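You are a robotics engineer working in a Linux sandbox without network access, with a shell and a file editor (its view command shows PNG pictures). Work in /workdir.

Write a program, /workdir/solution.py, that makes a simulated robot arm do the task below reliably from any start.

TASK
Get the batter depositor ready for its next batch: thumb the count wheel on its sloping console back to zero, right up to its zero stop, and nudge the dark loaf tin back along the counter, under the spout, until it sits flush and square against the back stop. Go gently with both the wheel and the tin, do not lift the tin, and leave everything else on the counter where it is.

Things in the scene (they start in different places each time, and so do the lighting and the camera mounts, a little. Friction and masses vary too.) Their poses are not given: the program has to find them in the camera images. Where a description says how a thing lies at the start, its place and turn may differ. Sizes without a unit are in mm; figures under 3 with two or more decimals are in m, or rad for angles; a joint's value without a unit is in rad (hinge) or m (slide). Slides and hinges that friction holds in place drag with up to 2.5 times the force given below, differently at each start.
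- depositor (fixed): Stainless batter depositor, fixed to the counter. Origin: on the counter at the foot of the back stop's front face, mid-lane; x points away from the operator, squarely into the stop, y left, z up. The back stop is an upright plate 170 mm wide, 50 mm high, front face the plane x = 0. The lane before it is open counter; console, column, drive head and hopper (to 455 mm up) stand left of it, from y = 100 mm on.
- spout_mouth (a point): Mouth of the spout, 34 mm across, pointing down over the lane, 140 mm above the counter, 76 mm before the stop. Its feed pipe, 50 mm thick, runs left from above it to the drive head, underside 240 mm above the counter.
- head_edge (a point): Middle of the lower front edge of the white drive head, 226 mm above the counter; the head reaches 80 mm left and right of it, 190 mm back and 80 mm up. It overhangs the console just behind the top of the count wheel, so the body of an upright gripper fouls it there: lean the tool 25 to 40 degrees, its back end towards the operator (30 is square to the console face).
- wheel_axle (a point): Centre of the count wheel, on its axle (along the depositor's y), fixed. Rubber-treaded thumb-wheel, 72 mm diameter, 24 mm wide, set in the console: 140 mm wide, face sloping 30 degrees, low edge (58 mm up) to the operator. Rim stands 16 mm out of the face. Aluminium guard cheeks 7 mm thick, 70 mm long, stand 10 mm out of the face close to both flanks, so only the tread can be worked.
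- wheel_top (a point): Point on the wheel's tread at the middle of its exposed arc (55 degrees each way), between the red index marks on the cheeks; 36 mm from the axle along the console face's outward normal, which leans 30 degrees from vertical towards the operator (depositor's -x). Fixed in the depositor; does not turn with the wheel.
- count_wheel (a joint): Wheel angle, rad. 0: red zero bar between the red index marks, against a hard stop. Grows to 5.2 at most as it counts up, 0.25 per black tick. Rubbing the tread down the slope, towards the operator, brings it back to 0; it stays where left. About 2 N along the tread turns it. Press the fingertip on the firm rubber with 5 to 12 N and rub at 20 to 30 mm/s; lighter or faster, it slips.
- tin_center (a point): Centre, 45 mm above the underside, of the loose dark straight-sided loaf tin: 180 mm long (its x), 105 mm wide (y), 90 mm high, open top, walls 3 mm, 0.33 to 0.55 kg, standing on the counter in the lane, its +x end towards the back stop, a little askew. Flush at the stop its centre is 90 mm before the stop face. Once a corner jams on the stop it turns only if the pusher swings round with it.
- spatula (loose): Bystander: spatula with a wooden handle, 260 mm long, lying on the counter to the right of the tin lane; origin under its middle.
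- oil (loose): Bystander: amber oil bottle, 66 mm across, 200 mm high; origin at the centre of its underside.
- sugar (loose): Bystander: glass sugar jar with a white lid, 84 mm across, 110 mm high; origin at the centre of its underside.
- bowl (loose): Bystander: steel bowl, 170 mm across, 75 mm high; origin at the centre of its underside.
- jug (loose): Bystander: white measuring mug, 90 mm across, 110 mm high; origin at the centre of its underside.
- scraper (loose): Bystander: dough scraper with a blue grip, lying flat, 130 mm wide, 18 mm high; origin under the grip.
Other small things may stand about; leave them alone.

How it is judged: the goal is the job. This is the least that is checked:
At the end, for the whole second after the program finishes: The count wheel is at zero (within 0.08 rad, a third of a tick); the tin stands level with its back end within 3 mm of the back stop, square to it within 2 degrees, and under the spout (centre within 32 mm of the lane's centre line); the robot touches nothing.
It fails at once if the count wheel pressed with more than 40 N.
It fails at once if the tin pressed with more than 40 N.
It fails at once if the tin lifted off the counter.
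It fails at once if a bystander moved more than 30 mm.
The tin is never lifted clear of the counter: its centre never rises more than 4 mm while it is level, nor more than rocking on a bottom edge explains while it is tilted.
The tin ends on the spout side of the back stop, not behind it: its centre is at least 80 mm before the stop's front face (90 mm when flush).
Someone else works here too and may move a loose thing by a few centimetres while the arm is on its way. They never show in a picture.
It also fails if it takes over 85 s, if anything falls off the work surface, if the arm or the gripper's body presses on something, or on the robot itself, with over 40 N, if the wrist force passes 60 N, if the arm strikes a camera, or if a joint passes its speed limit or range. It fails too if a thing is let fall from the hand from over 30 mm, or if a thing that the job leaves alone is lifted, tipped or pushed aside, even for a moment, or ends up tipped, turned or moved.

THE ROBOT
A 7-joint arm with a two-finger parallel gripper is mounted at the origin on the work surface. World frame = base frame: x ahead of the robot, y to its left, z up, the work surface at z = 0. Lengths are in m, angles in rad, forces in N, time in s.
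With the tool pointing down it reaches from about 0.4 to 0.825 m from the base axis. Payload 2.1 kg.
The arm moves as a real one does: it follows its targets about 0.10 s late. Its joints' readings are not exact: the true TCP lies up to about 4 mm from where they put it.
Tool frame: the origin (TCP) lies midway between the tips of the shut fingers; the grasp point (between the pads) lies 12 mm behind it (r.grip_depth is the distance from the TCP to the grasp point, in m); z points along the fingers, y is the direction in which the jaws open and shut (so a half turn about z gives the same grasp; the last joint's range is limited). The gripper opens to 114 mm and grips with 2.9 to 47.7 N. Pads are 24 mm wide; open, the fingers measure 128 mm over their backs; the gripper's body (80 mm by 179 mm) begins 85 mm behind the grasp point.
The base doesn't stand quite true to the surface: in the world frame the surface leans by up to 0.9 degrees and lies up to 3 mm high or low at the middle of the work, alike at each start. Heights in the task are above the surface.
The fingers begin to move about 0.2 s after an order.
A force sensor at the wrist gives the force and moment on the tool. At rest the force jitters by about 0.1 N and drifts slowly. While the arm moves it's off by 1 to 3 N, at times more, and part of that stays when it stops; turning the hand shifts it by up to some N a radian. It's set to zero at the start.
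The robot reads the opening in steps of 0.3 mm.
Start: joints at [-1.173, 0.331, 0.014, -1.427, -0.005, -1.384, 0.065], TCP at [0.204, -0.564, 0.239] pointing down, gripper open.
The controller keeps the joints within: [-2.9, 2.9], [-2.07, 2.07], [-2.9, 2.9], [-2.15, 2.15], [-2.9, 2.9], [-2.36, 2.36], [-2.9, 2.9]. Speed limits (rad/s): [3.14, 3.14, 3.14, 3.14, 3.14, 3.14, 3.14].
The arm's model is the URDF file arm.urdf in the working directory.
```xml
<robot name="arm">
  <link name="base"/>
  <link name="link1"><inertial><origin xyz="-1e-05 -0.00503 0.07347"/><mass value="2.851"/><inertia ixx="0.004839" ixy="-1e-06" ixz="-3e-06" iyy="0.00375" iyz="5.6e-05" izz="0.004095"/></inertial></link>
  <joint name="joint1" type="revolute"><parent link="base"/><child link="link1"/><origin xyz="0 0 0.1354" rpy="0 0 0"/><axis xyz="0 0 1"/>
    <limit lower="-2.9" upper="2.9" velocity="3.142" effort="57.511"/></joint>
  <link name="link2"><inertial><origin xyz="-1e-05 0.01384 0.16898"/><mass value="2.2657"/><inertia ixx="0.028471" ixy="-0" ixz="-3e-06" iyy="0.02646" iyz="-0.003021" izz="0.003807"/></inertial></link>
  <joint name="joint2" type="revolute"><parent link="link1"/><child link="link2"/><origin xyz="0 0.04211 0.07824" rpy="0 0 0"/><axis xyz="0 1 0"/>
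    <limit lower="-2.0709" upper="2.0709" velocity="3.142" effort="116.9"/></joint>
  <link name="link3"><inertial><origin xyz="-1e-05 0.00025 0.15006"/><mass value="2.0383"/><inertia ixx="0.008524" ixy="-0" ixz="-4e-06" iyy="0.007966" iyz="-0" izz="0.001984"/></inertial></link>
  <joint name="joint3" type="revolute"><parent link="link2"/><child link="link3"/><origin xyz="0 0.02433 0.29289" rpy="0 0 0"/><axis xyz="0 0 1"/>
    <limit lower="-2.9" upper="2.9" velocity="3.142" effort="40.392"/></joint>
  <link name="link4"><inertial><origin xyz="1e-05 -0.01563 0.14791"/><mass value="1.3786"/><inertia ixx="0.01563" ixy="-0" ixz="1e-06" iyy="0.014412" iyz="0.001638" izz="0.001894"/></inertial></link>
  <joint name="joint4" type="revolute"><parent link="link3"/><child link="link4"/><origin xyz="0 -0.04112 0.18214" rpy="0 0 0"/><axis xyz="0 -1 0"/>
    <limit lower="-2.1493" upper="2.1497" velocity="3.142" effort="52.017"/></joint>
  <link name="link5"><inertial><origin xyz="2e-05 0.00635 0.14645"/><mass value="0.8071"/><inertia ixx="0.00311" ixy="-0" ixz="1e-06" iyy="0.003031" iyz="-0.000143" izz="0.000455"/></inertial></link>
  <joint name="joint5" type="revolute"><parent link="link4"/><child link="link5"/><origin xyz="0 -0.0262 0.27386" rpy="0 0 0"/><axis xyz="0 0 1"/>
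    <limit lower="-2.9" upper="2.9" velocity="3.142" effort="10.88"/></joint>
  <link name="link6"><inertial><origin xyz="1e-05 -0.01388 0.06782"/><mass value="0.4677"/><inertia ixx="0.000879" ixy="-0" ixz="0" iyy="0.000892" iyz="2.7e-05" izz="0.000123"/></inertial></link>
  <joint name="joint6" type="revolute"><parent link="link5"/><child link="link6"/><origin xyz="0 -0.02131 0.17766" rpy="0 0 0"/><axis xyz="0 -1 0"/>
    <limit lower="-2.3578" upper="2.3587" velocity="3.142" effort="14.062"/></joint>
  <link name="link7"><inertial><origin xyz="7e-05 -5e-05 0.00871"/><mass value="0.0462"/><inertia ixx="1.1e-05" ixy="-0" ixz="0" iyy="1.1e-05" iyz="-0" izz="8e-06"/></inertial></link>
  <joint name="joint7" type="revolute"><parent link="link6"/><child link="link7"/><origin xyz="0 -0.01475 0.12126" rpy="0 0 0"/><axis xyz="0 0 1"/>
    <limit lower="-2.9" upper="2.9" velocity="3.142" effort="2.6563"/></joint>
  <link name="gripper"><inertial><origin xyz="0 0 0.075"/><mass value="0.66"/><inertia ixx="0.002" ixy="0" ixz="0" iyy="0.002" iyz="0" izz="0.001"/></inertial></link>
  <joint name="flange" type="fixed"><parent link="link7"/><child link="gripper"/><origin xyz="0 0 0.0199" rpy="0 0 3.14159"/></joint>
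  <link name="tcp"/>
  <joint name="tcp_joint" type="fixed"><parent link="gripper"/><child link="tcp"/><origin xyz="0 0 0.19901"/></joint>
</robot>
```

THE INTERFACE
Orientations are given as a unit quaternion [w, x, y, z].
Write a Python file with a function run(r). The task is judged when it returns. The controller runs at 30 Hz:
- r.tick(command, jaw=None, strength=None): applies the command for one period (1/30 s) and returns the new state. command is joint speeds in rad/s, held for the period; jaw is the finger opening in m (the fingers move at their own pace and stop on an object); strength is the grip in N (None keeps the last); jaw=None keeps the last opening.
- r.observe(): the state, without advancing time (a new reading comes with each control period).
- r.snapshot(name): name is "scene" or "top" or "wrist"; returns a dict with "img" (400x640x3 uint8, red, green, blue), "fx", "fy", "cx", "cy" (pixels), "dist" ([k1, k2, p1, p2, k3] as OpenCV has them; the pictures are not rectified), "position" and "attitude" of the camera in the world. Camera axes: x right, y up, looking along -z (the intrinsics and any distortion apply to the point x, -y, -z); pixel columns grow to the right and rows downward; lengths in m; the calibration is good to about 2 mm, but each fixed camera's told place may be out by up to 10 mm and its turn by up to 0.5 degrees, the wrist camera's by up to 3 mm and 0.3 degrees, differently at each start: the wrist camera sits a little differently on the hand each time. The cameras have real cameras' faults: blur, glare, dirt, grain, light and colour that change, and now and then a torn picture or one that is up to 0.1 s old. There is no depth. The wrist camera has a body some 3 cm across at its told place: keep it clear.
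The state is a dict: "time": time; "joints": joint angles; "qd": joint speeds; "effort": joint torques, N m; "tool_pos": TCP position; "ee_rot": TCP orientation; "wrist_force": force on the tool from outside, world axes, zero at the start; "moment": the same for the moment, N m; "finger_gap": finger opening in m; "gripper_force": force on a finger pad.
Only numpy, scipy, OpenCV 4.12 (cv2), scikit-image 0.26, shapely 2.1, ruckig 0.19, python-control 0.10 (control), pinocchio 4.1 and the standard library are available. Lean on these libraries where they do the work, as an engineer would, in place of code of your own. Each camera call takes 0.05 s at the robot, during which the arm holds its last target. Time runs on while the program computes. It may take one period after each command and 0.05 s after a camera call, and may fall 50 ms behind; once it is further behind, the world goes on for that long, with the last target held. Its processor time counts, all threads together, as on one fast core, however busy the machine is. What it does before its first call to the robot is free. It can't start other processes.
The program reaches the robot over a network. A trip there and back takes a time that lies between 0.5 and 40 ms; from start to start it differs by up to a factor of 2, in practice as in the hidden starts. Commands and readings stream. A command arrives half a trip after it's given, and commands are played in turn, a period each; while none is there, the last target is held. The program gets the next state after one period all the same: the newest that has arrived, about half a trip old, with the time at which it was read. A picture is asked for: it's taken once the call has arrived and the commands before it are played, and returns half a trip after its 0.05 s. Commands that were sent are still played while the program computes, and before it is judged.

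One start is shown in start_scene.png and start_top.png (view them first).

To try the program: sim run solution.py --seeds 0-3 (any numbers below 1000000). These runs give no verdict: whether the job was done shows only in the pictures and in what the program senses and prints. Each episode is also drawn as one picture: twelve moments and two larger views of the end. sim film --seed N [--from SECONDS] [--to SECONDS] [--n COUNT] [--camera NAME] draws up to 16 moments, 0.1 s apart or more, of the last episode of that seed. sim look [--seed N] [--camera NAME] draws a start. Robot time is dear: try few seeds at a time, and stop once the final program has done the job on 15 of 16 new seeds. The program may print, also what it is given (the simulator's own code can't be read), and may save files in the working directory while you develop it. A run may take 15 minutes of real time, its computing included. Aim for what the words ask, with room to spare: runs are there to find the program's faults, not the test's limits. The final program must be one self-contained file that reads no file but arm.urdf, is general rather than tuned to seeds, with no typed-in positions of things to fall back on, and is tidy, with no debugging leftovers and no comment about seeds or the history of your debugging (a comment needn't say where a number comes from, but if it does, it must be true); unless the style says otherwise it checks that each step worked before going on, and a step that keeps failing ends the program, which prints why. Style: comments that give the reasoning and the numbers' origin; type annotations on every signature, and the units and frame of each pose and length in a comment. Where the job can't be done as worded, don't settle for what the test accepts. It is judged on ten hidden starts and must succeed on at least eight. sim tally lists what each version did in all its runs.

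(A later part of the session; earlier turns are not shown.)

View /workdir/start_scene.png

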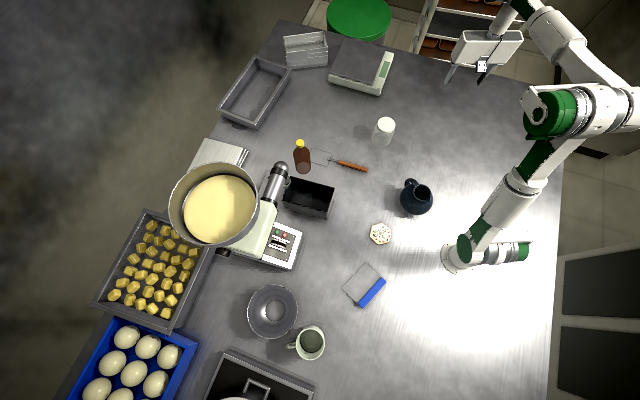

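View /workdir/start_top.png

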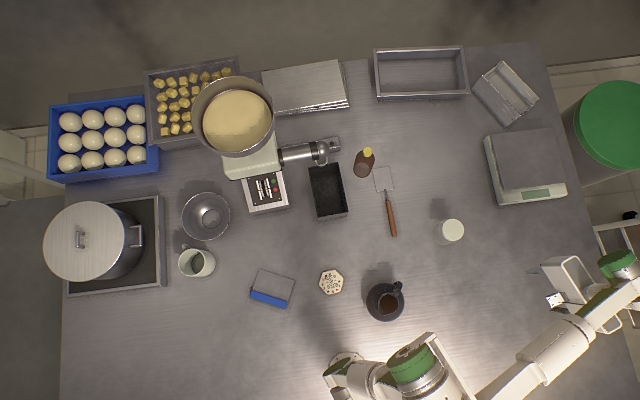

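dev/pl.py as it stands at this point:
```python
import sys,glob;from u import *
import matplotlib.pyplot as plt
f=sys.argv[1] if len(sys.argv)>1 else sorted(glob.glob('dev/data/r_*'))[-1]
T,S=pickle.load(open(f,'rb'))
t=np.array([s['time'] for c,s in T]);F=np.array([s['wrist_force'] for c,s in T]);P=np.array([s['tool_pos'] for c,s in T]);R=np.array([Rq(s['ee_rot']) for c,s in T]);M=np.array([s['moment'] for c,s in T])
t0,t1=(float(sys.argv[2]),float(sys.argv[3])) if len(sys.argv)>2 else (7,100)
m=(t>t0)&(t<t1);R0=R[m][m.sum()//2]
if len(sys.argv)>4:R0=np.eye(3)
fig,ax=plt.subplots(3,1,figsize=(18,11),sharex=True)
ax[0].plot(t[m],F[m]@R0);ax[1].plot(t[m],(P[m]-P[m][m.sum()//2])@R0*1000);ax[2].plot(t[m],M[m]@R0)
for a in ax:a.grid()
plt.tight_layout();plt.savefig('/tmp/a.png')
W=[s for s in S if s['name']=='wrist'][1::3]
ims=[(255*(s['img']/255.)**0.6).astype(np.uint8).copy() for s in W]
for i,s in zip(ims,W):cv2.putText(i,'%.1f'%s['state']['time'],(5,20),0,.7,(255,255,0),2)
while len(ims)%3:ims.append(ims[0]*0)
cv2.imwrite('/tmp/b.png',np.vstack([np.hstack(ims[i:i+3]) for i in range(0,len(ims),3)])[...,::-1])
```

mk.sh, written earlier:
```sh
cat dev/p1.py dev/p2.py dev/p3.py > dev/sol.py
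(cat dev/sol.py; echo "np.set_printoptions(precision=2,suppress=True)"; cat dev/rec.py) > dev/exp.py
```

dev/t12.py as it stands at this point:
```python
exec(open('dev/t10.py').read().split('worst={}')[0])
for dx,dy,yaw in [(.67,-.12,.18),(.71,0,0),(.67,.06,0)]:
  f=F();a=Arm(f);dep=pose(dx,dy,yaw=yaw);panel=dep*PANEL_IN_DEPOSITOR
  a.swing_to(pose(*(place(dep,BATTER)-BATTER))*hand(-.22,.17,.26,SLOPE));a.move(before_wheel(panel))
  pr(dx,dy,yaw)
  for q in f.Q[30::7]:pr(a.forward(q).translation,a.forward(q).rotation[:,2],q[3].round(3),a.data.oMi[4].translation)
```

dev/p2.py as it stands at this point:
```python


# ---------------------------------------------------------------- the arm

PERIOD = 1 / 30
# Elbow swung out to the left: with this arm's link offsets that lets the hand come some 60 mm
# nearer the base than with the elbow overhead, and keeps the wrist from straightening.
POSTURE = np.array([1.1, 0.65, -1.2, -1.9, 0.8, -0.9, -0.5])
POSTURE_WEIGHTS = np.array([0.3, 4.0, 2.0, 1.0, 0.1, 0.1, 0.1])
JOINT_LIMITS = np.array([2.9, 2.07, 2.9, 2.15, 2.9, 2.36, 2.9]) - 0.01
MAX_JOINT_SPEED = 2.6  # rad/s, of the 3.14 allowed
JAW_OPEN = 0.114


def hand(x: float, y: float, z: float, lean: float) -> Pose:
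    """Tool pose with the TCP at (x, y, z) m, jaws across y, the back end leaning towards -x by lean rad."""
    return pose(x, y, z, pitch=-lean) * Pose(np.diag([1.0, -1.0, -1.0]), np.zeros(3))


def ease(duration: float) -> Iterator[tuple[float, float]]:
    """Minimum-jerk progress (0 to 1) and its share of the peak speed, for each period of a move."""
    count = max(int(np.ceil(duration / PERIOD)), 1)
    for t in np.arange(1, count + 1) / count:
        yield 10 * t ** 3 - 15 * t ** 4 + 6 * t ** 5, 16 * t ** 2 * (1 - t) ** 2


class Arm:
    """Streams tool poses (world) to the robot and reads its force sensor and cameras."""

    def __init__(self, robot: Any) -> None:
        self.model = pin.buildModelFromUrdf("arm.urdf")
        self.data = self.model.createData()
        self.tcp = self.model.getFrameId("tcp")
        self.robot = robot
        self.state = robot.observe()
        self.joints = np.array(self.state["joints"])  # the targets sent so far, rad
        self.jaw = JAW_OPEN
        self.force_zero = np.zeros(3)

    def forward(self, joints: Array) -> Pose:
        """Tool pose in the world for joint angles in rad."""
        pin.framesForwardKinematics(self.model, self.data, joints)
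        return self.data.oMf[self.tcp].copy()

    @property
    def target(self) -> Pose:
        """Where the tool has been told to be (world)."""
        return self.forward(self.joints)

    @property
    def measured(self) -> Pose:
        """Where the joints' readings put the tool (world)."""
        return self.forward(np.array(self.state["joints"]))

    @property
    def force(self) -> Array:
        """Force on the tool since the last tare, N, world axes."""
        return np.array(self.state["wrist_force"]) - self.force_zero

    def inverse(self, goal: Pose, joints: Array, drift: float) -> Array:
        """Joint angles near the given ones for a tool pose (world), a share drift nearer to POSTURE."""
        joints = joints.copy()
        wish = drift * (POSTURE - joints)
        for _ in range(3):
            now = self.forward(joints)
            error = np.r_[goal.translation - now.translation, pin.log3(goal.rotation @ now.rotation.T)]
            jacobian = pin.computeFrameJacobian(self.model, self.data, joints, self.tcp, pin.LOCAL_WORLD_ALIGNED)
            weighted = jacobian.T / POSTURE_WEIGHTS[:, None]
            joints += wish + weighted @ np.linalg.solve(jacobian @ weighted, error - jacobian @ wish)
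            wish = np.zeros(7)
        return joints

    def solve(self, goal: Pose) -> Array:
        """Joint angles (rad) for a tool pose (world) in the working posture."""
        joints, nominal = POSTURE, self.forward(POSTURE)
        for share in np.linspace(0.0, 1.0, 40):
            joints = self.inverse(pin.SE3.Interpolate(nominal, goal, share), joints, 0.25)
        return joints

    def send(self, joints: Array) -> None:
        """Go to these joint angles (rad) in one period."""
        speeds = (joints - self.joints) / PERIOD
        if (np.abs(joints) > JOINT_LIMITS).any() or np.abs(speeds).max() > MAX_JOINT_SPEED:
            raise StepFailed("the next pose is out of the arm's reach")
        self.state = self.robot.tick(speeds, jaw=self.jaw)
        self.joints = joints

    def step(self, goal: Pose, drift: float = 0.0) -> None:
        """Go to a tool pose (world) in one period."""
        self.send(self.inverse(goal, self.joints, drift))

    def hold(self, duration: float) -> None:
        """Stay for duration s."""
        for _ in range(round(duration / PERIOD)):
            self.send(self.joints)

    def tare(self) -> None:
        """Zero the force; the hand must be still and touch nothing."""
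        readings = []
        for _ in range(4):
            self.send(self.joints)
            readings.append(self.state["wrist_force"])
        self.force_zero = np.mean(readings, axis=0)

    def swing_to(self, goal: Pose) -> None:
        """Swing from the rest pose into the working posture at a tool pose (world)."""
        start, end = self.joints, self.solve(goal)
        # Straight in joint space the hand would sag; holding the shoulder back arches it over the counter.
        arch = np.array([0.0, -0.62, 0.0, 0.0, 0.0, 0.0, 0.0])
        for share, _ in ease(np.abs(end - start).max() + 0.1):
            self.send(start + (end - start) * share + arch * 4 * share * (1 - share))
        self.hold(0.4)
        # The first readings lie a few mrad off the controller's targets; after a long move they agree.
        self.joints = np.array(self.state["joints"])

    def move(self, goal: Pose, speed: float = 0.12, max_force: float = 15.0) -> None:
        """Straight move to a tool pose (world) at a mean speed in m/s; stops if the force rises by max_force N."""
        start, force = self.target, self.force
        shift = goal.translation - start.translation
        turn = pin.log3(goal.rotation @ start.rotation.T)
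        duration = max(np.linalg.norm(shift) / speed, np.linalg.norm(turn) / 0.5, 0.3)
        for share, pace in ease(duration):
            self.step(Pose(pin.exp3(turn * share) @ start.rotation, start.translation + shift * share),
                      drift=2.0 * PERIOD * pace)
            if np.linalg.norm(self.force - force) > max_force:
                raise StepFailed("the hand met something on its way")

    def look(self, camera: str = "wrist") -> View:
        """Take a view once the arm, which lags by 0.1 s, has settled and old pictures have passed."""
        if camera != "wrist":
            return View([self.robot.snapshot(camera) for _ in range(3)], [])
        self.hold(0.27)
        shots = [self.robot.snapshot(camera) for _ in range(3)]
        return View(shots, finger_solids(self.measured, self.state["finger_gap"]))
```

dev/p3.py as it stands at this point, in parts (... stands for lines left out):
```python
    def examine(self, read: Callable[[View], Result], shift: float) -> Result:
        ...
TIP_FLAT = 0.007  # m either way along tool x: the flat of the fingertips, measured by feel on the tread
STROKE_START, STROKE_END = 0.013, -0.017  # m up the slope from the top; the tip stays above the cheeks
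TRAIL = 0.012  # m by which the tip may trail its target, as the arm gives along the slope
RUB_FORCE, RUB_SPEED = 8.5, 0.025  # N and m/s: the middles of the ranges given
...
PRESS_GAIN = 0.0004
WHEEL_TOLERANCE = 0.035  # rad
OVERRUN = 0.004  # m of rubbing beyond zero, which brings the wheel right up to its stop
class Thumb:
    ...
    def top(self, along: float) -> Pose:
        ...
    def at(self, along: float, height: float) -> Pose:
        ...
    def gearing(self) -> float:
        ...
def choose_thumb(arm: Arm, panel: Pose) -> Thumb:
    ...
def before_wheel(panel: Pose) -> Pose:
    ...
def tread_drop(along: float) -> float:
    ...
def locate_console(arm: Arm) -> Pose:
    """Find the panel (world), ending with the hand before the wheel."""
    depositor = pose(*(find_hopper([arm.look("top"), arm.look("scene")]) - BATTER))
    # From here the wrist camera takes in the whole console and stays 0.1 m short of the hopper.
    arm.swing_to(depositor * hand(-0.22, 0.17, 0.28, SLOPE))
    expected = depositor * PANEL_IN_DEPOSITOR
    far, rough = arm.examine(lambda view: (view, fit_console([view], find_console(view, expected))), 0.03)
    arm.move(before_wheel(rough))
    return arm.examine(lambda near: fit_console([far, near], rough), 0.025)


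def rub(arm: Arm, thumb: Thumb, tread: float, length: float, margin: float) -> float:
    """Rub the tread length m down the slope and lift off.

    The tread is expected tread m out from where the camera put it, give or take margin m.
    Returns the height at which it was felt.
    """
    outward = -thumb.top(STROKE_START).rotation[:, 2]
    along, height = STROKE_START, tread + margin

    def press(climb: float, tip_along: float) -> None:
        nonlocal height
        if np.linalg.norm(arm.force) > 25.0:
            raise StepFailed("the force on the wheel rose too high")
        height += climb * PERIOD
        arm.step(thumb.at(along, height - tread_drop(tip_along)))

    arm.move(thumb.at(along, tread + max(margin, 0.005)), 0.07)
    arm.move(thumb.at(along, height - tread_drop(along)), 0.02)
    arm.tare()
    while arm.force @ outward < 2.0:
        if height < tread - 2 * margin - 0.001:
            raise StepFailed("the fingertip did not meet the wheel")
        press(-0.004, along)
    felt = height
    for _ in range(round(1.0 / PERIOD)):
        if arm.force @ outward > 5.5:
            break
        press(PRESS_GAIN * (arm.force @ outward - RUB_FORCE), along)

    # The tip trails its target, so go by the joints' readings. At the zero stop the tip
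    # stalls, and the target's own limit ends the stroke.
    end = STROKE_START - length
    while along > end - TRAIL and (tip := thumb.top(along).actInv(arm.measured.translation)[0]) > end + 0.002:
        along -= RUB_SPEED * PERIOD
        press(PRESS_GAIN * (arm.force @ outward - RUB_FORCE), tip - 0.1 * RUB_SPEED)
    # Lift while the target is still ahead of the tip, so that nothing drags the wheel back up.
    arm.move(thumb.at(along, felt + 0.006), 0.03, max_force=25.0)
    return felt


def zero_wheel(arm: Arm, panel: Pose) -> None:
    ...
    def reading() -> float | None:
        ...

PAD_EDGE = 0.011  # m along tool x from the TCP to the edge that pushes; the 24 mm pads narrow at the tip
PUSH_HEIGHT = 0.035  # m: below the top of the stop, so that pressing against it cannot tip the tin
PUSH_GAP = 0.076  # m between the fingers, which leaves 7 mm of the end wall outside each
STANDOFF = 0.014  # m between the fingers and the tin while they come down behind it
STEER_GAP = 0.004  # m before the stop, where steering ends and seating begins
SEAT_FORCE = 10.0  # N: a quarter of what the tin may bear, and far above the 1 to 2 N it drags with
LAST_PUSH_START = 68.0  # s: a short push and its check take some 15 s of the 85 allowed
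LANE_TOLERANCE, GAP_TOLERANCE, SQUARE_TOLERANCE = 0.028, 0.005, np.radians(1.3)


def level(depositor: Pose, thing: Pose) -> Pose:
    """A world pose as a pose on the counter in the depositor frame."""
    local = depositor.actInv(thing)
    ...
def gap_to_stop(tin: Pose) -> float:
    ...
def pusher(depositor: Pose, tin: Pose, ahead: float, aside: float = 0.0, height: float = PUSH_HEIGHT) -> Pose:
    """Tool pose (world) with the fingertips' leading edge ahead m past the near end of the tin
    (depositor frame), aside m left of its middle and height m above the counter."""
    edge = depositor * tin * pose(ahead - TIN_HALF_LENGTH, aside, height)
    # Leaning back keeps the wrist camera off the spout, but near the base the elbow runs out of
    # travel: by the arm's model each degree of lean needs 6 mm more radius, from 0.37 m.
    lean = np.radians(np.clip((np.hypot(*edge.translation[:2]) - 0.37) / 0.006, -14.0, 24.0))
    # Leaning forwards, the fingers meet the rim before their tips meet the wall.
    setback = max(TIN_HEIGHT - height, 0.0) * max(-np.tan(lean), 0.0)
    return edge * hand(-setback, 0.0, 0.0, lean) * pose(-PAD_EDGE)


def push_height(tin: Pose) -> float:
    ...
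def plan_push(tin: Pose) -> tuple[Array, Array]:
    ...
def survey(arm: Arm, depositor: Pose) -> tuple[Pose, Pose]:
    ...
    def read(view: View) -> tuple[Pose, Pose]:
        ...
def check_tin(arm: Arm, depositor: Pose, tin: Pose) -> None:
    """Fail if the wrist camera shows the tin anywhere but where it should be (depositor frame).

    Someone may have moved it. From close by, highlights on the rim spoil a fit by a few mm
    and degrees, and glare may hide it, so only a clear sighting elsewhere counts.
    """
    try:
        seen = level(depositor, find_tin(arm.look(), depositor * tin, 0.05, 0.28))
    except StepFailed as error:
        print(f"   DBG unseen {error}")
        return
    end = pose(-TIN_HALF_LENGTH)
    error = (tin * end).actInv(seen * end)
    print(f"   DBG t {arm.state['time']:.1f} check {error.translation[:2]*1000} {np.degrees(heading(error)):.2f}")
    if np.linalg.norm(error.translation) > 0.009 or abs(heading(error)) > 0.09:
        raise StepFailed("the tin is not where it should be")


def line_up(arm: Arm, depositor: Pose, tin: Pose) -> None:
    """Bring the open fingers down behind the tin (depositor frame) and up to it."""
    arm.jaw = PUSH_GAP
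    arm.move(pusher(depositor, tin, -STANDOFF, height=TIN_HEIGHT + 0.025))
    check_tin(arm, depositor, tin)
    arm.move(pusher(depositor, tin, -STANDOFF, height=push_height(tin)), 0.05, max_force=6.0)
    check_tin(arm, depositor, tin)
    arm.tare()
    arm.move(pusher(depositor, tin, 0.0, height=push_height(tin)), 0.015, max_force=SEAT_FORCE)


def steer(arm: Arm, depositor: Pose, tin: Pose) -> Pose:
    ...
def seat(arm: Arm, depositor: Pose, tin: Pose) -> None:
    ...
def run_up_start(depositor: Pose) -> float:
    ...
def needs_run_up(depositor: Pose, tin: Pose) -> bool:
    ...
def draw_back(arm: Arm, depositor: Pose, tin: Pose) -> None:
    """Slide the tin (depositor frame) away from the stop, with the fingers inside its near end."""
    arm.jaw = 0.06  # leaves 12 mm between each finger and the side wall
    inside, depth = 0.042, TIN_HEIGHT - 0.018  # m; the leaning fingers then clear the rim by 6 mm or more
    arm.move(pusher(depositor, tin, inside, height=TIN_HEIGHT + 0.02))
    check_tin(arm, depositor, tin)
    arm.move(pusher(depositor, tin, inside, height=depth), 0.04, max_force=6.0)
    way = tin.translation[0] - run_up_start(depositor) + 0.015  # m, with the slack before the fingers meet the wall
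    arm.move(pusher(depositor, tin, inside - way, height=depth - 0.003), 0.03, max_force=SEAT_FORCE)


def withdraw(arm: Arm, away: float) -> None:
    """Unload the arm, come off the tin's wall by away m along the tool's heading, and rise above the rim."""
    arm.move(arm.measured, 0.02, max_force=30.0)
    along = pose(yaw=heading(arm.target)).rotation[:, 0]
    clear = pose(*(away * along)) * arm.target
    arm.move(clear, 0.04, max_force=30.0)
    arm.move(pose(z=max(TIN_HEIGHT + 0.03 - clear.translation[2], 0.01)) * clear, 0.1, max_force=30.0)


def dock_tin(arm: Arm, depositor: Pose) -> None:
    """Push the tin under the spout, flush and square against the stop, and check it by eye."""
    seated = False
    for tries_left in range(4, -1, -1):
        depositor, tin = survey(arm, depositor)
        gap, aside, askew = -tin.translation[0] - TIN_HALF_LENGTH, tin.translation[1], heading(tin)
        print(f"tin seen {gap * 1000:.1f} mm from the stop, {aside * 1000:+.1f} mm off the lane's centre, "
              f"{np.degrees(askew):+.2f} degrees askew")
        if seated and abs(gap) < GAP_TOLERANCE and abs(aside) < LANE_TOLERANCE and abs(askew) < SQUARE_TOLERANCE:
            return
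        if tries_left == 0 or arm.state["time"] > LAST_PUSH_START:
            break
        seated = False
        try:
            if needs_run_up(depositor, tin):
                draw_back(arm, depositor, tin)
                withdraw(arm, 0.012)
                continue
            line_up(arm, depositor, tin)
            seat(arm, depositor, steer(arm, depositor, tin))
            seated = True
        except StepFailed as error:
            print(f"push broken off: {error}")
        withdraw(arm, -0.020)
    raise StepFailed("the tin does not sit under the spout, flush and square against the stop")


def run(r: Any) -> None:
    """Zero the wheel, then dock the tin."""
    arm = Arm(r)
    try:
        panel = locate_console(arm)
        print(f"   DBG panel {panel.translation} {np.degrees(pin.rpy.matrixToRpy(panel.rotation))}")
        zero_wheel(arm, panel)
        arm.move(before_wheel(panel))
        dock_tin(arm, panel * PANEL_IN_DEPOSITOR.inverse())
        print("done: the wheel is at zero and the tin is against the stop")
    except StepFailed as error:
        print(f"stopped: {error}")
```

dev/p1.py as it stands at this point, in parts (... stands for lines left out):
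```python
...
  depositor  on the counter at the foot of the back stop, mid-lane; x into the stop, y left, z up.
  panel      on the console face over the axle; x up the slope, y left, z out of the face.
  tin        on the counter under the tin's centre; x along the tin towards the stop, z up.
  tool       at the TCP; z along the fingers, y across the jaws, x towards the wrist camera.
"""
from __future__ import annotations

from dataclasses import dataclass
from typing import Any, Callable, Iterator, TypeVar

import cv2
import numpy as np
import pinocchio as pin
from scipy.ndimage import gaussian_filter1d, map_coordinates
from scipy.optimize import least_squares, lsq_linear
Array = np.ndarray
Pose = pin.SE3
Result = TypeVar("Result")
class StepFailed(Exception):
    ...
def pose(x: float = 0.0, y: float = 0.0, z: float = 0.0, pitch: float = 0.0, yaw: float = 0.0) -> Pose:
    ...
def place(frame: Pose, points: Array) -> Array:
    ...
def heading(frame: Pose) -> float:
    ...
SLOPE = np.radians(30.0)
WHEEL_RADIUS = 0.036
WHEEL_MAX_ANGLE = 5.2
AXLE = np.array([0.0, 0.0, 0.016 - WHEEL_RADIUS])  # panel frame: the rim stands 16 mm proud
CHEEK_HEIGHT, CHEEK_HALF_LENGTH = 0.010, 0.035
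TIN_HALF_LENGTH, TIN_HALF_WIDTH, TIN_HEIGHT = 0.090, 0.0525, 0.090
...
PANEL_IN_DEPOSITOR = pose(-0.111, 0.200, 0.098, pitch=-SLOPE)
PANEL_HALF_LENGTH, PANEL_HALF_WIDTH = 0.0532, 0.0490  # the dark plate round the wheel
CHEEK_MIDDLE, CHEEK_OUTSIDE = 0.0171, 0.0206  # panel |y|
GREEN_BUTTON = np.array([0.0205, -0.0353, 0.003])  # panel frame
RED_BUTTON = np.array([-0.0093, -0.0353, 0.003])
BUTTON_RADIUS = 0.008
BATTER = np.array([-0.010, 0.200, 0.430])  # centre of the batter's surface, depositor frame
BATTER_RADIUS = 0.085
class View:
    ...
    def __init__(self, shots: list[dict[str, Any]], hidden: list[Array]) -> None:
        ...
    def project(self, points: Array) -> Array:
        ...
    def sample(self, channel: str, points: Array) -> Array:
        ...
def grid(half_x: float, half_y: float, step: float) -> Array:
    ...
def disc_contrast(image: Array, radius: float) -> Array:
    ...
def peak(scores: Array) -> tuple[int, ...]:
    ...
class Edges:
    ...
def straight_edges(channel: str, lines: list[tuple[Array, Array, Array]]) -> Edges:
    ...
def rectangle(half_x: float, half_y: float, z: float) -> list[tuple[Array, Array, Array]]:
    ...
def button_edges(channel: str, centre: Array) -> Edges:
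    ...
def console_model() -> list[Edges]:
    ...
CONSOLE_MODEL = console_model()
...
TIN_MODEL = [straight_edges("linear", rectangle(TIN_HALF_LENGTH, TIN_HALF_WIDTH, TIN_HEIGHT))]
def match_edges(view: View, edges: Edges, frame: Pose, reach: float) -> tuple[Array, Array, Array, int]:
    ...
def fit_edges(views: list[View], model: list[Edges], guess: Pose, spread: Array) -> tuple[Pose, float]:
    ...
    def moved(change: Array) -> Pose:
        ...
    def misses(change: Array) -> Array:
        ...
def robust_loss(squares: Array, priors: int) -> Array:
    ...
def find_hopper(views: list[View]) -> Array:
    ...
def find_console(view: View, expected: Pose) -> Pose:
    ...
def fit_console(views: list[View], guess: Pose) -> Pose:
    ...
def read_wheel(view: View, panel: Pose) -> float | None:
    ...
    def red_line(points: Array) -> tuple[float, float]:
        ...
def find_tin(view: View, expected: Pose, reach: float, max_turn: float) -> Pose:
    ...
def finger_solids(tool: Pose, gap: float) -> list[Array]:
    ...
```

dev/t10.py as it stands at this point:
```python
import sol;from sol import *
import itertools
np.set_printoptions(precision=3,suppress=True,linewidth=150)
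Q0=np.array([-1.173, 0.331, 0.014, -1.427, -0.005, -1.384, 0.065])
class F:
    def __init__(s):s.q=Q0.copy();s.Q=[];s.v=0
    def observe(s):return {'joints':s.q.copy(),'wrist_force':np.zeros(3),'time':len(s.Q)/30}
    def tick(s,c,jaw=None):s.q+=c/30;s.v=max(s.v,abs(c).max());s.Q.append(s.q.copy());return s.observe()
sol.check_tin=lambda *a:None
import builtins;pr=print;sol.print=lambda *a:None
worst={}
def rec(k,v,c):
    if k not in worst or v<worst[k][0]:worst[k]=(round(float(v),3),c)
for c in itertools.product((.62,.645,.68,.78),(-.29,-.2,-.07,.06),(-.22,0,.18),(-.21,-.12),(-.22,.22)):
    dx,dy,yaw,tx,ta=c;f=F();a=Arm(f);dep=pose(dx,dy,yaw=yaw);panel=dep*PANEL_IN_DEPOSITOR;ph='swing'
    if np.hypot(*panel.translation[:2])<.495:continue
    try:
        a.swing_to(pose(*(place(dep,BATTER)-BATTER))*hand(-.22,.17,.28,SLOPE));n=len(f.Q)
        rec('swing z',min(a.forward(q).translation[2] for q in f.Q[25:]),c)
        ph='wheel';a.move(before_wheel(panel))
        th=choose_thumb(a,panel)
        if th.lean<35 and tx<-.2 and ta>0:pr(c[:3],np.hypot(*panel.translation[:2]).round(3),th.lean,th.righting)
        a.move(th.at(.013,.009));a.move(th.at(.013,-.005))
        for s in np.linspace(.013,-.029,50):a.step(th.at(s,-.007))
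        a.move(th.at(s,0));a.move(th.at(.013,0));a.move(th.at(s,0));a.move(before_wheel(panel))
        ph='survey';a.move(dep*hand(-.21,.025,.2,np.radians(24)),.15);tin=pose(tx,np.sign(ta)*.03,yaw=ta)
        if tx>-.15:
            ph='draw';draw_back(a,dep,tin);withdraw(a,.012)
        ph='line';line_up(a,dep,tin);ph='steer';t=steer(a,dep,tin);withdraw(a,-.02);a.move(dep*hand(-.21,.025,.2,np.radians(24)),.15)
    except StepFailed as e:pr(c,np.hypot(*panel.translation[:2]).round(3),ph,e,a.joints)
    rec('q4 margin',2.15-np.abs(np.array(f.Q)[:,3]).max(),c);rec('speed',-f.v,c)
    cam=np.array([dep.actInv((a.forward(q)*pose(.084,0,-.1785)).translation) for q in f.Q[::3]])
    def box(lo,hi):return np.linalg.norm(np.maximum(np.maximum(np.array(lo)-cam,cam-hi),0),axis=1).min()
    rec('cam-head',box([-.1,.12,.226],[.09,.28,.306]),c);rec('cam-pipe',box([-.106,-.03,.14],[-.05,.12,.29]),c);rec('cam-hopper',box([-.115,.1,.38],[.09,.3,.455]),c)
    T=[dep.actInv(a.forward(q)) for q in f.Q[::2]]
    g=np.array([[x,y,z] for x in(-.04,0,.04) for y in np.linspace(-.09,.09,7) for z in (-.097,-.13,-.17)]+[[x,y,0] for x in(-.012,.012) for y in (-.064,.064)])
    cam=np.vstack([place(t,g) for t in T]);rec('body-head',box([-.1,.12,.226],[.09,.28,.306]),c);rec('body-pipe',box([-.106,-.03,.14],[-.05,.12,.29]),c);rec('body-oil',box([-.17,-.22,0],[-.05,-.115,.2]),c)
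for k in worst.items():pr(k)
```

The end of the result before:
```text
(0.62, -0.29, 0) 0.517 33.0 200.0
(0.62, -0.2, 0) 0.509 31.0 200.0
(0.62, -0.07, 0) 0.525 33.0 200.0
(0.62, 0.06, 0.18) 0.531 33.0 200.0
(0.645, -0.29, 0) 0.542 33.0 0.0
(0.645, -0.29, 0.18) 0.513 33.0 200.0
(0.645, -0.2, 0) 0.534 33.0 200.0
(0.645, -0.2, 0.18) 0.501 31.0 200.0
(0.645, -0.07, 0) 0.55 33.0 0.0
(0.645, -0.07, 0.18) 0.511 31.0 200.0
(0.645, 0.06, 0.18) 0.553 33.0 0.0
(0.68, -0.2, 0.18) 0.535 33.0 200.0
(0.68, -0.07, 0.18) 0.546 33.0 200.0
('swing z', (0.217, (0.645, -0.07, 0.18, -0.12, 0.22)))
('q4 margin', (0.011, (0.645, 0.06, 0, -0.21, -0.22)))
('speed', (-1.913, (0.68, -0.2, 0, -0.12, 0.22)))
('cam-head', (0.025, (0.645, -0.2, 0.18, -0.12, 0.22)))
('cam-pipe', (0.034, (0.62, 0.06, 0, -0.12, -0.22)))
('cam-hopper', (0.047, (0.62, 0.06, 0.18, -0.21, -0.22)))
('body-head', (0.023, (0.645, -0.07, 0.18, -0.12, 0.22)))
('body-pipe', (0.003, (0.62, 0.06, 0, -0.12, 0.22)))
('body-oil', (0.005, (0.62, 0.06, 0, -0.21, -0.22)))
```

```bash
cd /workdir; cat > dev/t12.py <<'E'
exec(open('dev/t10.py').read().split('worst={}')[0])
f=F();a=Arm(f);dep=pose(.62,.06);panel=dep*PANEL_IN_DEPOSITOR
g=np.array([[x,y,z] for x in(-.04,0,.04) for y in np.linspace(-.09,.09,7) for z in (-.097,-.13,-.17)]+[[x,y,0] for x in(-.012,.012) for y in (-.064,.064)])
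n=0
def rep(k):
    global n
    P=np.vstack([place(dep.actInv(a.forward(q)),g) for q in f.Q[n:]]);n=len(f.Q)
    d=np.linalg.norm(np.maximum(np.maximum(np.array([-.106,-.03,.14])-P,P-[-.05,.12,.29]),0),axis=1);pr(k,d.min().round(3),P[d.argmin()],np.abs(np.array(f.Q)[:,3]).max())
a.swing_to(dep*hand(-.22,.17,.28,SLOPE));rep('sw');a.move(before_wheel(panel));rep('bw')
a.move(dep*hand(-.21,.025,.2,np.radians(24)),.15);rep('surv');tin=pose(-.12,.03,yaw=.22);draw_back(a,dep,tin);rep('draw');withdraw(a,.012);line_up(a,dep,tin);rep('line');steer(a,dep,tin);rep('steer')
E
python dev/t12.py
```

```text
sw 0.0 [-0.106  0.017  0.287] 1.9047657625917385
bw 0.045 [-0.148  0.136  0.148] 1.9260868675302705
surv 0.045 [-0.149  0.133  0.149] 2.077284878593925
draw 0.046 [-0.151 -0.038  0.191] 2.077284878593925
line 0.075 [-0.18  -0.045  0.137] 2.0953201068602185
steer 0.067 [-0.173 -0.025  0.136] 2.096026101769875
```

```bash
cd /workdir; cat > dev/t12.py <<'E'
exec(open('dev/t10.py').read().split('worst={}')[0])
a=Arm(F())
g=np.array([[x,y,z] for x in(-.04,.04) for y in (-.09,.09) for z in (-.097,-.17)]+[[x,y,0] for x in(-.012,.012) for y in (-.064,.064)]+[[.1,0,-.1785]])
for goal in [(.38,-.05,.30,15),(.38,-.15,.32,15),(.40,-.1,.32,22),(.36,-.1,.34,15)]:
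  e=a.solve(hand(*goal[:3],np.radians(goal[3])))
  for ar in (.3,.45,.6):
    P=np.vstack([place(a.forward(Q0+(e-Q0)*s+np.array([0,-ar,0,0,0,0,0])*4*s*(1-s)),g) for s in np.linspace(0,1,60)])
    pr(goal,ar,'maxx',P[:,0].max().round(3),'maxx(y>-.33)',P[P[:,1]>-.33,0].max().round(3),'minz',P[:,2].min().round(3),P[P[:,0]>.35,2].min().round(3),e)
E
python dev/t12.py
```

```text
(0.38, -0.05, 0.3, 15) 0.3 maxx 0.447 maxx(y>-.33) 0.447 minz 0.238 0.248 [ 1.41   0.634 -1.955 -1.837  0.737 -1.361 -0.641]
(0.38, -0.05, 0.3, 15) 0.45 maxx 0.44 maxx(y>-.33) 0.44 minz 0.238 0.255 [ 1.41   0.634 -1.955 -1.837  0.737 -1.361 -0.641]
(0.38, -0.05, 0.3, 15) 0.6 maxx 0.437 maxx(y>-.33) 0.437 minz 0.238 0.258 [ 1.41   0.634 -1.955 -1.837  0.737 -1.361 -0.641]
(0.38, -0.15, 0.32, 15) 0.3 maxx 0.43 maxx(y>-.33) 0.43 minz 0.238 0.282 [ 1.045  0.566 -1.868 -1.738  0.74  -1.417 -0.88 ]
(0.38, -0.15, 0.32, 15) 0.45 maxx 0.43 maxx(y>-.33) 0.43 minz 0.238 0.293 [ 1.045  0.566 -1.868 -1.738  0.74  -1.417 -0.88 ]
(0.38, -0.15, 0.32, 15) 0.6 maxx 0.43 maxx(y>-.33) 0.43 minz 0.238 0.299 [ 1.045  0.566 -1.868 -1.738  0.74  -1.417 -0.88 ]
(0.4, -0.1, 0.32, 22) 0.3 maxx 0.433 maxx(y>-.33) 0.433 minz 0.238 0.257 [ 1.261  0.627 -1.986 -1.827  0.845 -1.328 -0.825]
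(0.4, -0.1, 0.32, 22) 0.45 maxx 0.428 maxx(y>-.33) 0.428 minz 0.238 0.266 [ 1.261  0.627 -1.986 -1.827  0.845 -1.328 -0.825]
(0.4, -0.1, 0.32, 22) 0.6 maxx 0.426 maxx(y>-.33) 0.426 minz 0.238 0.272 [ 1.261  0.627 -1.986 -1.827  0.845 -1.328 -0.825]
(0.36, -0.1, 0.34, 15) 0.3 maxx 0.418 maxx(y>-.33) 0.418 minz 0.238 0.297 [ 1.245  0.625 -2.013 -1.764  0.747 -1.478 -0.798]
(0.36, -0.1, 0.34, 15) 0.45 maxx 0.413 maxx(y>-.33) 0.413 minz 0.238 0.302 [ 1.245  0.625 -2.013 -1.764  0.747 -1.478 -0.798]
(0.36, -0.1, 0.34, 15) 0.6 maxx 0.411 maxx(y>-.33) 0.411 minz 0.238 0.306 [ 1.245  0.625 -2.013 -1.764  0.747 -1.478 -0.798]
```

```bash
cd /workdir; python - <<'E'
def rep(s,a,b):
    assert s.count(a)==1,(a,s.count(a));return s.replace(a,b)
s=open('dev/p2.py').read()
s=rep(s,'''    def swing_to(self, goal: Pose) -> None:
        """Swing from the rest pose into the working posture at a tool pose (world)."""
        start, end = self.joints, self.solve(goal)
''','''    def unfold(self) -> None:
        """Swing from the rest pose into the working posture, high up and close to the base.

        By the arm's model the hand then stays above 0.23 m and within 0.44 m ahead of the base.
        """
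        start, end = self.joints, self.solve(hand(0.38, -0.10, 0.33, np.radians(18.0)))
''')
s=rep(s,"-0.62","-0.4")
open('dev/p2.py','w').write(s)
s=open('dev/p3.py').read()
s=rep(s,"    # From here the wrist","    arm.unfold()\n    # From here the wrist")
s=rep(s,"arm.swing_to(depositor * hand(-0.22, 0.17, 0.28, SLOPE))","arm.move(depositor * hand(-0.22, 0.17, 0.28, SLOPE), 0.2)")
a=s.index("    while arm.force @ outward < 2.0");b=s.index("    # The tip trails")
s=s[:a]+'''    while (force := arm.force @ outward) < 5.5:
        if height < -0.018:
            raise StepFailed("the fingertip did not meet the wheel")
        press(-0.004 if force < 2.0 else PRESS_GAIN * (force - RUB_FORCE), along)
    felt = height + 0.0005  # about what the contact yields at that force

'''+s[b:]
s=rep(s,'''height=TIN_HEIGHT + 0.025))
    check_tin(arm, depositor, tin)
    arm.move(pusher(depositor, tin, -STANDOFF, height=push_height(tin)), 0.05, max_force=6.0)''','''height=TIN_HEIGHT + 0.015))
    check_tin(arm, depositor, tin)
    # Slowly past the rim, so that landing on it after all would be gentle.
    arm.move(pusher(depositor, tin, -STANDOFF, height=TIN_HEIGHT - 0.012), 0.015, max_force=5.0)
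    arm.move(pusher(depositor, tin, -STANDOFF, height=push_height(tin)), 0.06, max_force=6.0)''')
s=rep(s,"height=depth), 0.04, max_force=6.0","height=depth), 0.018, max_force=5.0")
s=rep(s,'''        print(f"stopped: {error}")
''','''        print(f"stopped: {error}")
        with suppress(StepFailed):  # leave nothing pressed
            arm.move(pose(z=0.015) * arm.target, 0.03, max_force=30.0)
''')
s=rep(s,"LAST_PUSH_START = 68.0","LAST_PUSH_START = 67.0")
open('dev/p3.py','w').write(s)
s=open('dev/p1.py').read()
s=rep(s,"from dataclasses","from contextlib import suppress\nfrom dataclasses")
open('dev/p1.py','w').write(s)
s=open('dev/t10.py').read()
s=rep(s,"a.swing_to(pose(*(place(dep,BATTER)-BATTER))*hand(-.22,.17,.28,SLOPE))","a.unfold();a.move(pose(*(place(dep,BATTER)-BATTER))*hand(-.22,.17,.28,SLOPE),.2)").replace("        if th.lean<35","        if 0 and th.lean<35")
open('dev/t10.py','w').write(s)
E
sh dev/mk.sh; python dev/t10.py; for s in 25 11 37 39; do sim run dev/exp.py --seeds $s; done
```

```text
('swing z', (0.28, (0.78, -0.07, 0, -0.12, 0.22)))
('q4 margin', (0.011, (0.645, 0.06, 0, -0.21, -0.22)))
('speed', (-1.914, (0.68, -0.2, 0, -0.21, -0.22)))
('cam-head', (0.026, (0.645, -0.07, 0.18, -0.12, 0.22)))
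('cam-pipe', (0.034, (0.62, 0.06, 0, -0.12, -0.22)))
('cam-hopper', (0.059, (0.645, -0.07, 0.18, -0.12, 0.22)))
('body-head', (0.023, (0.62, -0.2, 0, -0.21, -0.22)))
('body-pipe', (0.015, (0.62, -0.2, 0, -0.21, -0.22)))
('body-oil', (0.005, (0.62, 0.06, 0, -0.21, -0.22)))
seed 25: ran (42.24 s, 0.49 s of it while the program computed)
  peaks (forces smoothed over 0.04 s; joint_speed as a share of its limit): {'wrist_N': 12.01, 'joint_speed': 0.57}
  printed:
       DBG panel [0.52 0.13 0.1 ] [  0.11 -29.97   5.61]
       DBG bar 0.854 0.04 mark 0.017 0.58
       DBG bar 0.040 0.03 mark 0.019 0.70
       DBG t 14.5 tread -5.4
       DBG bar 0.462 0.81 mark 0.019 0.74
       DBG t 18.4 tread -5.6
       DBG bar 0.014 0.86 mark 0.016 0.78
       DBG t 22.3 tread -5.5
    wheel at -0.003 rad after 3 strokes
    tin seen 74.0 mm from the stop, +8.7 mm off the lane's centre, -7.49 degrees askew
       DBG t 25.9 check [ 0.19 -1.39] -0.10
       DBG t 28.8 check [ 0.25 -1.77] -0.05
       DBG steered [-94.     0.17] -0.00 F [-1.03 -0.37  1.07]
       DBG t 33.5 check [ 7.1  -1.38] -0.12
       DBG seat 13.7 2.0 37.7 felt [-176.51   -0.74    0.  ] F [-9.22 -0.08  3.34]
    tin seen -1.4 mm from the stop, +0.9 mm off the lane's centre, +0.18 degrees askew
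    done: the wheel is at zero and the tin is against the stop
    dev/data/r_1799219800_7307.pkl
seed 25 drawn, picture: /workdir/pics/film_23_25.png
1 run
seed 11: ran (48.78 s, 0.24 s of it while the program computed)
  peaks (forces smoothed over 0.04 s; joint_speed as a share of its limit): {'wrist_N': 11.04, 'joint_speed': 0.57}
  printed:
       DBG panel [0.54 0.19 0.09] [  0.2  -29.85  -7.18]
       DBG bar 0.618 0.00 mark 0.015 0.35
       DBG bar 0.049 0.00 mark 0.013 0.42
       DBG t 14.3 tread -2.7
       DBG bar 0.011 0.00 mark 0.013 0.42
       DBG t 18.5 tread -2.9
       DBG bar 0.875 0.49 mark 0.013 0.42
       DBG t 22.6 tread -2.7
       DBG bar 0.130 0.56 mark 0.013 0.42
       DBG t 26.7 tread -2.7
       DBG bar 0.013 0.56 mark 0.013 0.43
       DBG t 30.3 tread -2.6
    wheel at +0.000 rad after 5 strokes
    tin seen 77.7 mm from the stop, -8.2 mm off the lane's centre, -6.84 degrees askew
       DBG t 34.0 check [ 0.37 -0.64] 0.16
       DBG t 36.9 check [ 0.64 -0.58] 0.10
       DBG steered [-94.    -9.28] -0.00 F [-1.55  0.13  0.85]
       DBG t 41.9 check [-1.05 -0.14] -0.12
       DBG seat 13.0 1.5 38.0 felt [-176.63   -9.71    0.  ] F [-8.82 -0.16  4.01]
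    stopped: the next pose is out of the arm's reach
    dev/data/r_1799219882_4162.pkl
seed 11 drawn, picture: /workdir/pics/film_24_11.png
1 run
seed 37: ran (42.17 s, 0.31 s of it while the program computed)
  peaks (forces smoothed over 0.04 s; joint_speed as a share of its limit): {'wrist_N': 15.28, 'joint_speed': 0.57}
  printed:
       DBG panel [ 0.6  -0.07  0.1 ] [  0.2  -30.25  -3.65]
       DBG bar 0.277 0.00 mark 0.020 0.70
       DBG bar 0.248 0.00 mark 0.017 0.73
       DBG t 14.4 tread -7.3
       DBG bar 0.199 0.67 mark 0.017 0.74
       DBG t 18.1 tread -7.3
       DBG bar 0.018 0.80 mark 0.015 0.71
       DBG t 21.7 tread -7.3
    wheel at +0.002 rad after 3 strokes
    tin seen 82.4 mm from the stop, +4.3 mm off the lane's centre, -10.67 degrees askew
       DBG t 25.5 check [-0.32  0.28] -0.38
       DBG t 28.4 check [3.01 0.19] -0.32
       DBG steered [-94.    -4.66] -0.00 F [-0.45 -0.12  0.91]
       DBG t 33.4 check [-0.05  0.16] -0.06
       DBG seat 13.5 2.6 37.5 felt [-178.12   -6.03    0.  ] F [-9.28  0.4   3.68]
    tin seen -0.8 mm from the stop, -4.1 mm off the lane's centre, -0.08 degrees askew
    done: the wheel is at zero and the tin is against the stop
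    dev/data/r_1799219956_6064.pkl
seed 37 drawn, picture: /workdir/pics/film_25_37.png
1 run
seed 39: ran (49.5 s, 0.32 s of it while the program computed)
  peaks (forces smoothed over 0.04 s; joint_speed as a share of its limit): {'wrist_N': 11.9, 'joint_speed': 0.57}
  printed:
       DBG panel [0.6  0.22 0.1 ] [  0.13 -30.04   0.45]
       DBG bar 0.664 0.01 mark 0.015 0.41
       DBG bar 0.608 0.01 mark 0.013 0.55
       DBG t 15.0 tread -5.2
       DBG bar 0.557 0.01 mark 0.015 0.58
       DBG t 19.0 tread -5.3
       DBG bar 0.644 0.01 mark 0.015 0.58
       DBG t 22.9 tread -5.1
       DBG bar 0.177 0.70 mark 0.015 0.58
       DBG t 26.9 tread -5.1
       DBG bar 0.017 0.71 mark 0.012 0.49
       DBG t 30.6 tread -5.1
    wheel at +0.005 rad after 5 strokes
    tin seen 60.1 mm from the stop, -2.2 mm off the lane's centre, -5.89 degrees askew
       DBG t 34.3 check [-0.17 -1.03] 0.00
       DBG t 37.2 check [ 0.17 -1.33] -0.07
       DBG steered [-94.    -5.33] -0.00 F [-0.63  0.15 -0.77]
       DBG t 41.4 check [ 0.91 -1.  ] -0.17
       DBG seat 11.1 0.2 37.2 felt [-177.91   -6.2     0.  ] F [-8.82 -0.08  3.85]
    tin seen -1.2 mm from the stop, -5.3 mm off the lane's centre, +0.16 degrees askew
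    done: the wheel is at zero and the tin is against the stop
    dev/data/r_1799220042_6892.pkl
seed 39 drawn, picture: /workdir/pics/film_26_39.png
1 run
```

```bash
cd /workdir; python - <<'E'
def rep(s,a,b):
    assert s.count(a)==1,(a,s.count(a));return s.replace(a,b)
s=open('dev/p3.py').read()
a=s.index("def withdraw");b=s.index("def dock_tin")
s=s[:a]+'''def withdraw(arm: Arm, depositor: Pose, away: float) -> None:
    """Unload the arm, come off the tin's wall by away m along the tool's heading, and rise above the rim."""
    arm.move(arm.measured, 0.02, max_force=30.0)
    edge = arm.target * pose(PAD_EDGE)
    height = depositor.actInv(edge.translation)[2]
    ahead_of_hand = level(depositor, edge) * pose(TIN_HALF_LENGTH)  # a tin that the fingers would just touch
    arm.move(pusher(depositor, ahead_of_hand, away, height=height), 0.04, max_force=30.0)
    arm.move(pose(z=max(TIN_HEIGHT + 0.03 - height, 0.01)) * arm.target, 0.1, max_force=30.0)


'''+s[b:]
s=s.replace("withdraw(arm, 0.012)","withdraw(arm, depositor, 0.012)").replace("withdraw(arm, -0.020)","withdraw(arm, depositor, -0.020)")
s=rep(s,"    if np.linalg.norm(error.translation) > 0.009 or abs(heading(error)) > 0.09:","    ahead, aside, _ = error.translation  # a highlight inside the rim errs ahead only\n    if not -0.009 < ahead < 0.015 or abs(aside) > 0.009 or abs(heading(error)) > 0.09:")
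s=rep(s,"- 0.37) / 0.006","- 0.375) / 0.006");s=rep(s,"from 0.37 m","from 0.375 m")
open('dev/p3.py','w').write(s)
s=open('dev/t10.py').read()
s=s.replace("withdraw(a,","withdraw(a,dep,").replace("f=F();a=Arm(f);dep","f=F();f.ph=[];a=Arm(f);dep")
s=s.replace("s.Q.append(s.q.copy());","s.Q.append(s.q.copy());rec('q4 '+ph,2.15-abs(s.q[3]),c_);").replace("dx,dy,yaw,tx,ta=c;","dx,dy,yaw,tx,ta=c_=c;").replace("t=steer(a,dep,tin);withdraw(a,dep,-.02);","t=steer(a,dep,tin);ph='seat';a.move(pusher(dep,t,-.008));a.move(pusher(dep,t,.012));ph='wd';withdraw(a,dep,-.02);ph='resurvey';")
open('dev/t10.py','w').write(s)
E
sh dev/mk.sh; python dev/t10.py; python dev/pl.py dev/data/r_1799219956_6064.pkl 10 23
```

View /tmp/a.png

```text
('q4 swing', (0.092, (0.645, -0.2, 0.18, -0.12, 0.22)))
('swing z', (0.28, (0.78, -0.07, 0, -0.12, 0.22)))
('q4 wheel', (0.016, (0.62, -0.29, -0.22, -0.21, -0.22)))
('q4 survey', (0.05, (0.62, -0.07, 0, -0.12, 0.22)))
('q4 line', (0.026, (0.62, -0.07, 0, -0.21, 0.22)))
('q4 steer', (0.036, (0.62, 0.06, 0.18, -0.21, 0.22)))
('q4 seat', (0.064, (0.62, -0.07, -0.22, -0.21, -0.22)))
('q4 wd', (0.064, (0.62, -0.07, -0.22, -0.21, -0.22)))
('q4 resurvey', (0.059, (0.62, 0.06, 0.18, -0.21, 0.22)))
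('q4 margin', (0.016, (0.62, -0.29, -0.22, -0.21, -0.22)))
('speed', (-1.914, (0.68, -0.2, 0, -0.21, -0.22)))
('cam-head', (0.026, (0.645, -0.07, 0.18, -0.12, 0.22)))
('cam-pipe', (0.032, (0.62, 0.06, 0.18, -0.12, 0.22)))
('cam-hopper', (0.059, (0.645, -0.07, 0.18, -0.12, 0.22)))
('body-head', (0.023, (0.62, -0.2, 0, -0.21, -0.22)))
('body-pipe', (0.015, (0.62, -0.2, 0, -0.21, -0.22)))
('body-oil', (0.0, (0.62, -0.07, -0.22, -0.12, -0.22)))
('q4 draw', (0.063, (0.62, 0.06, 0.18, -0.12, -0.22)))
```

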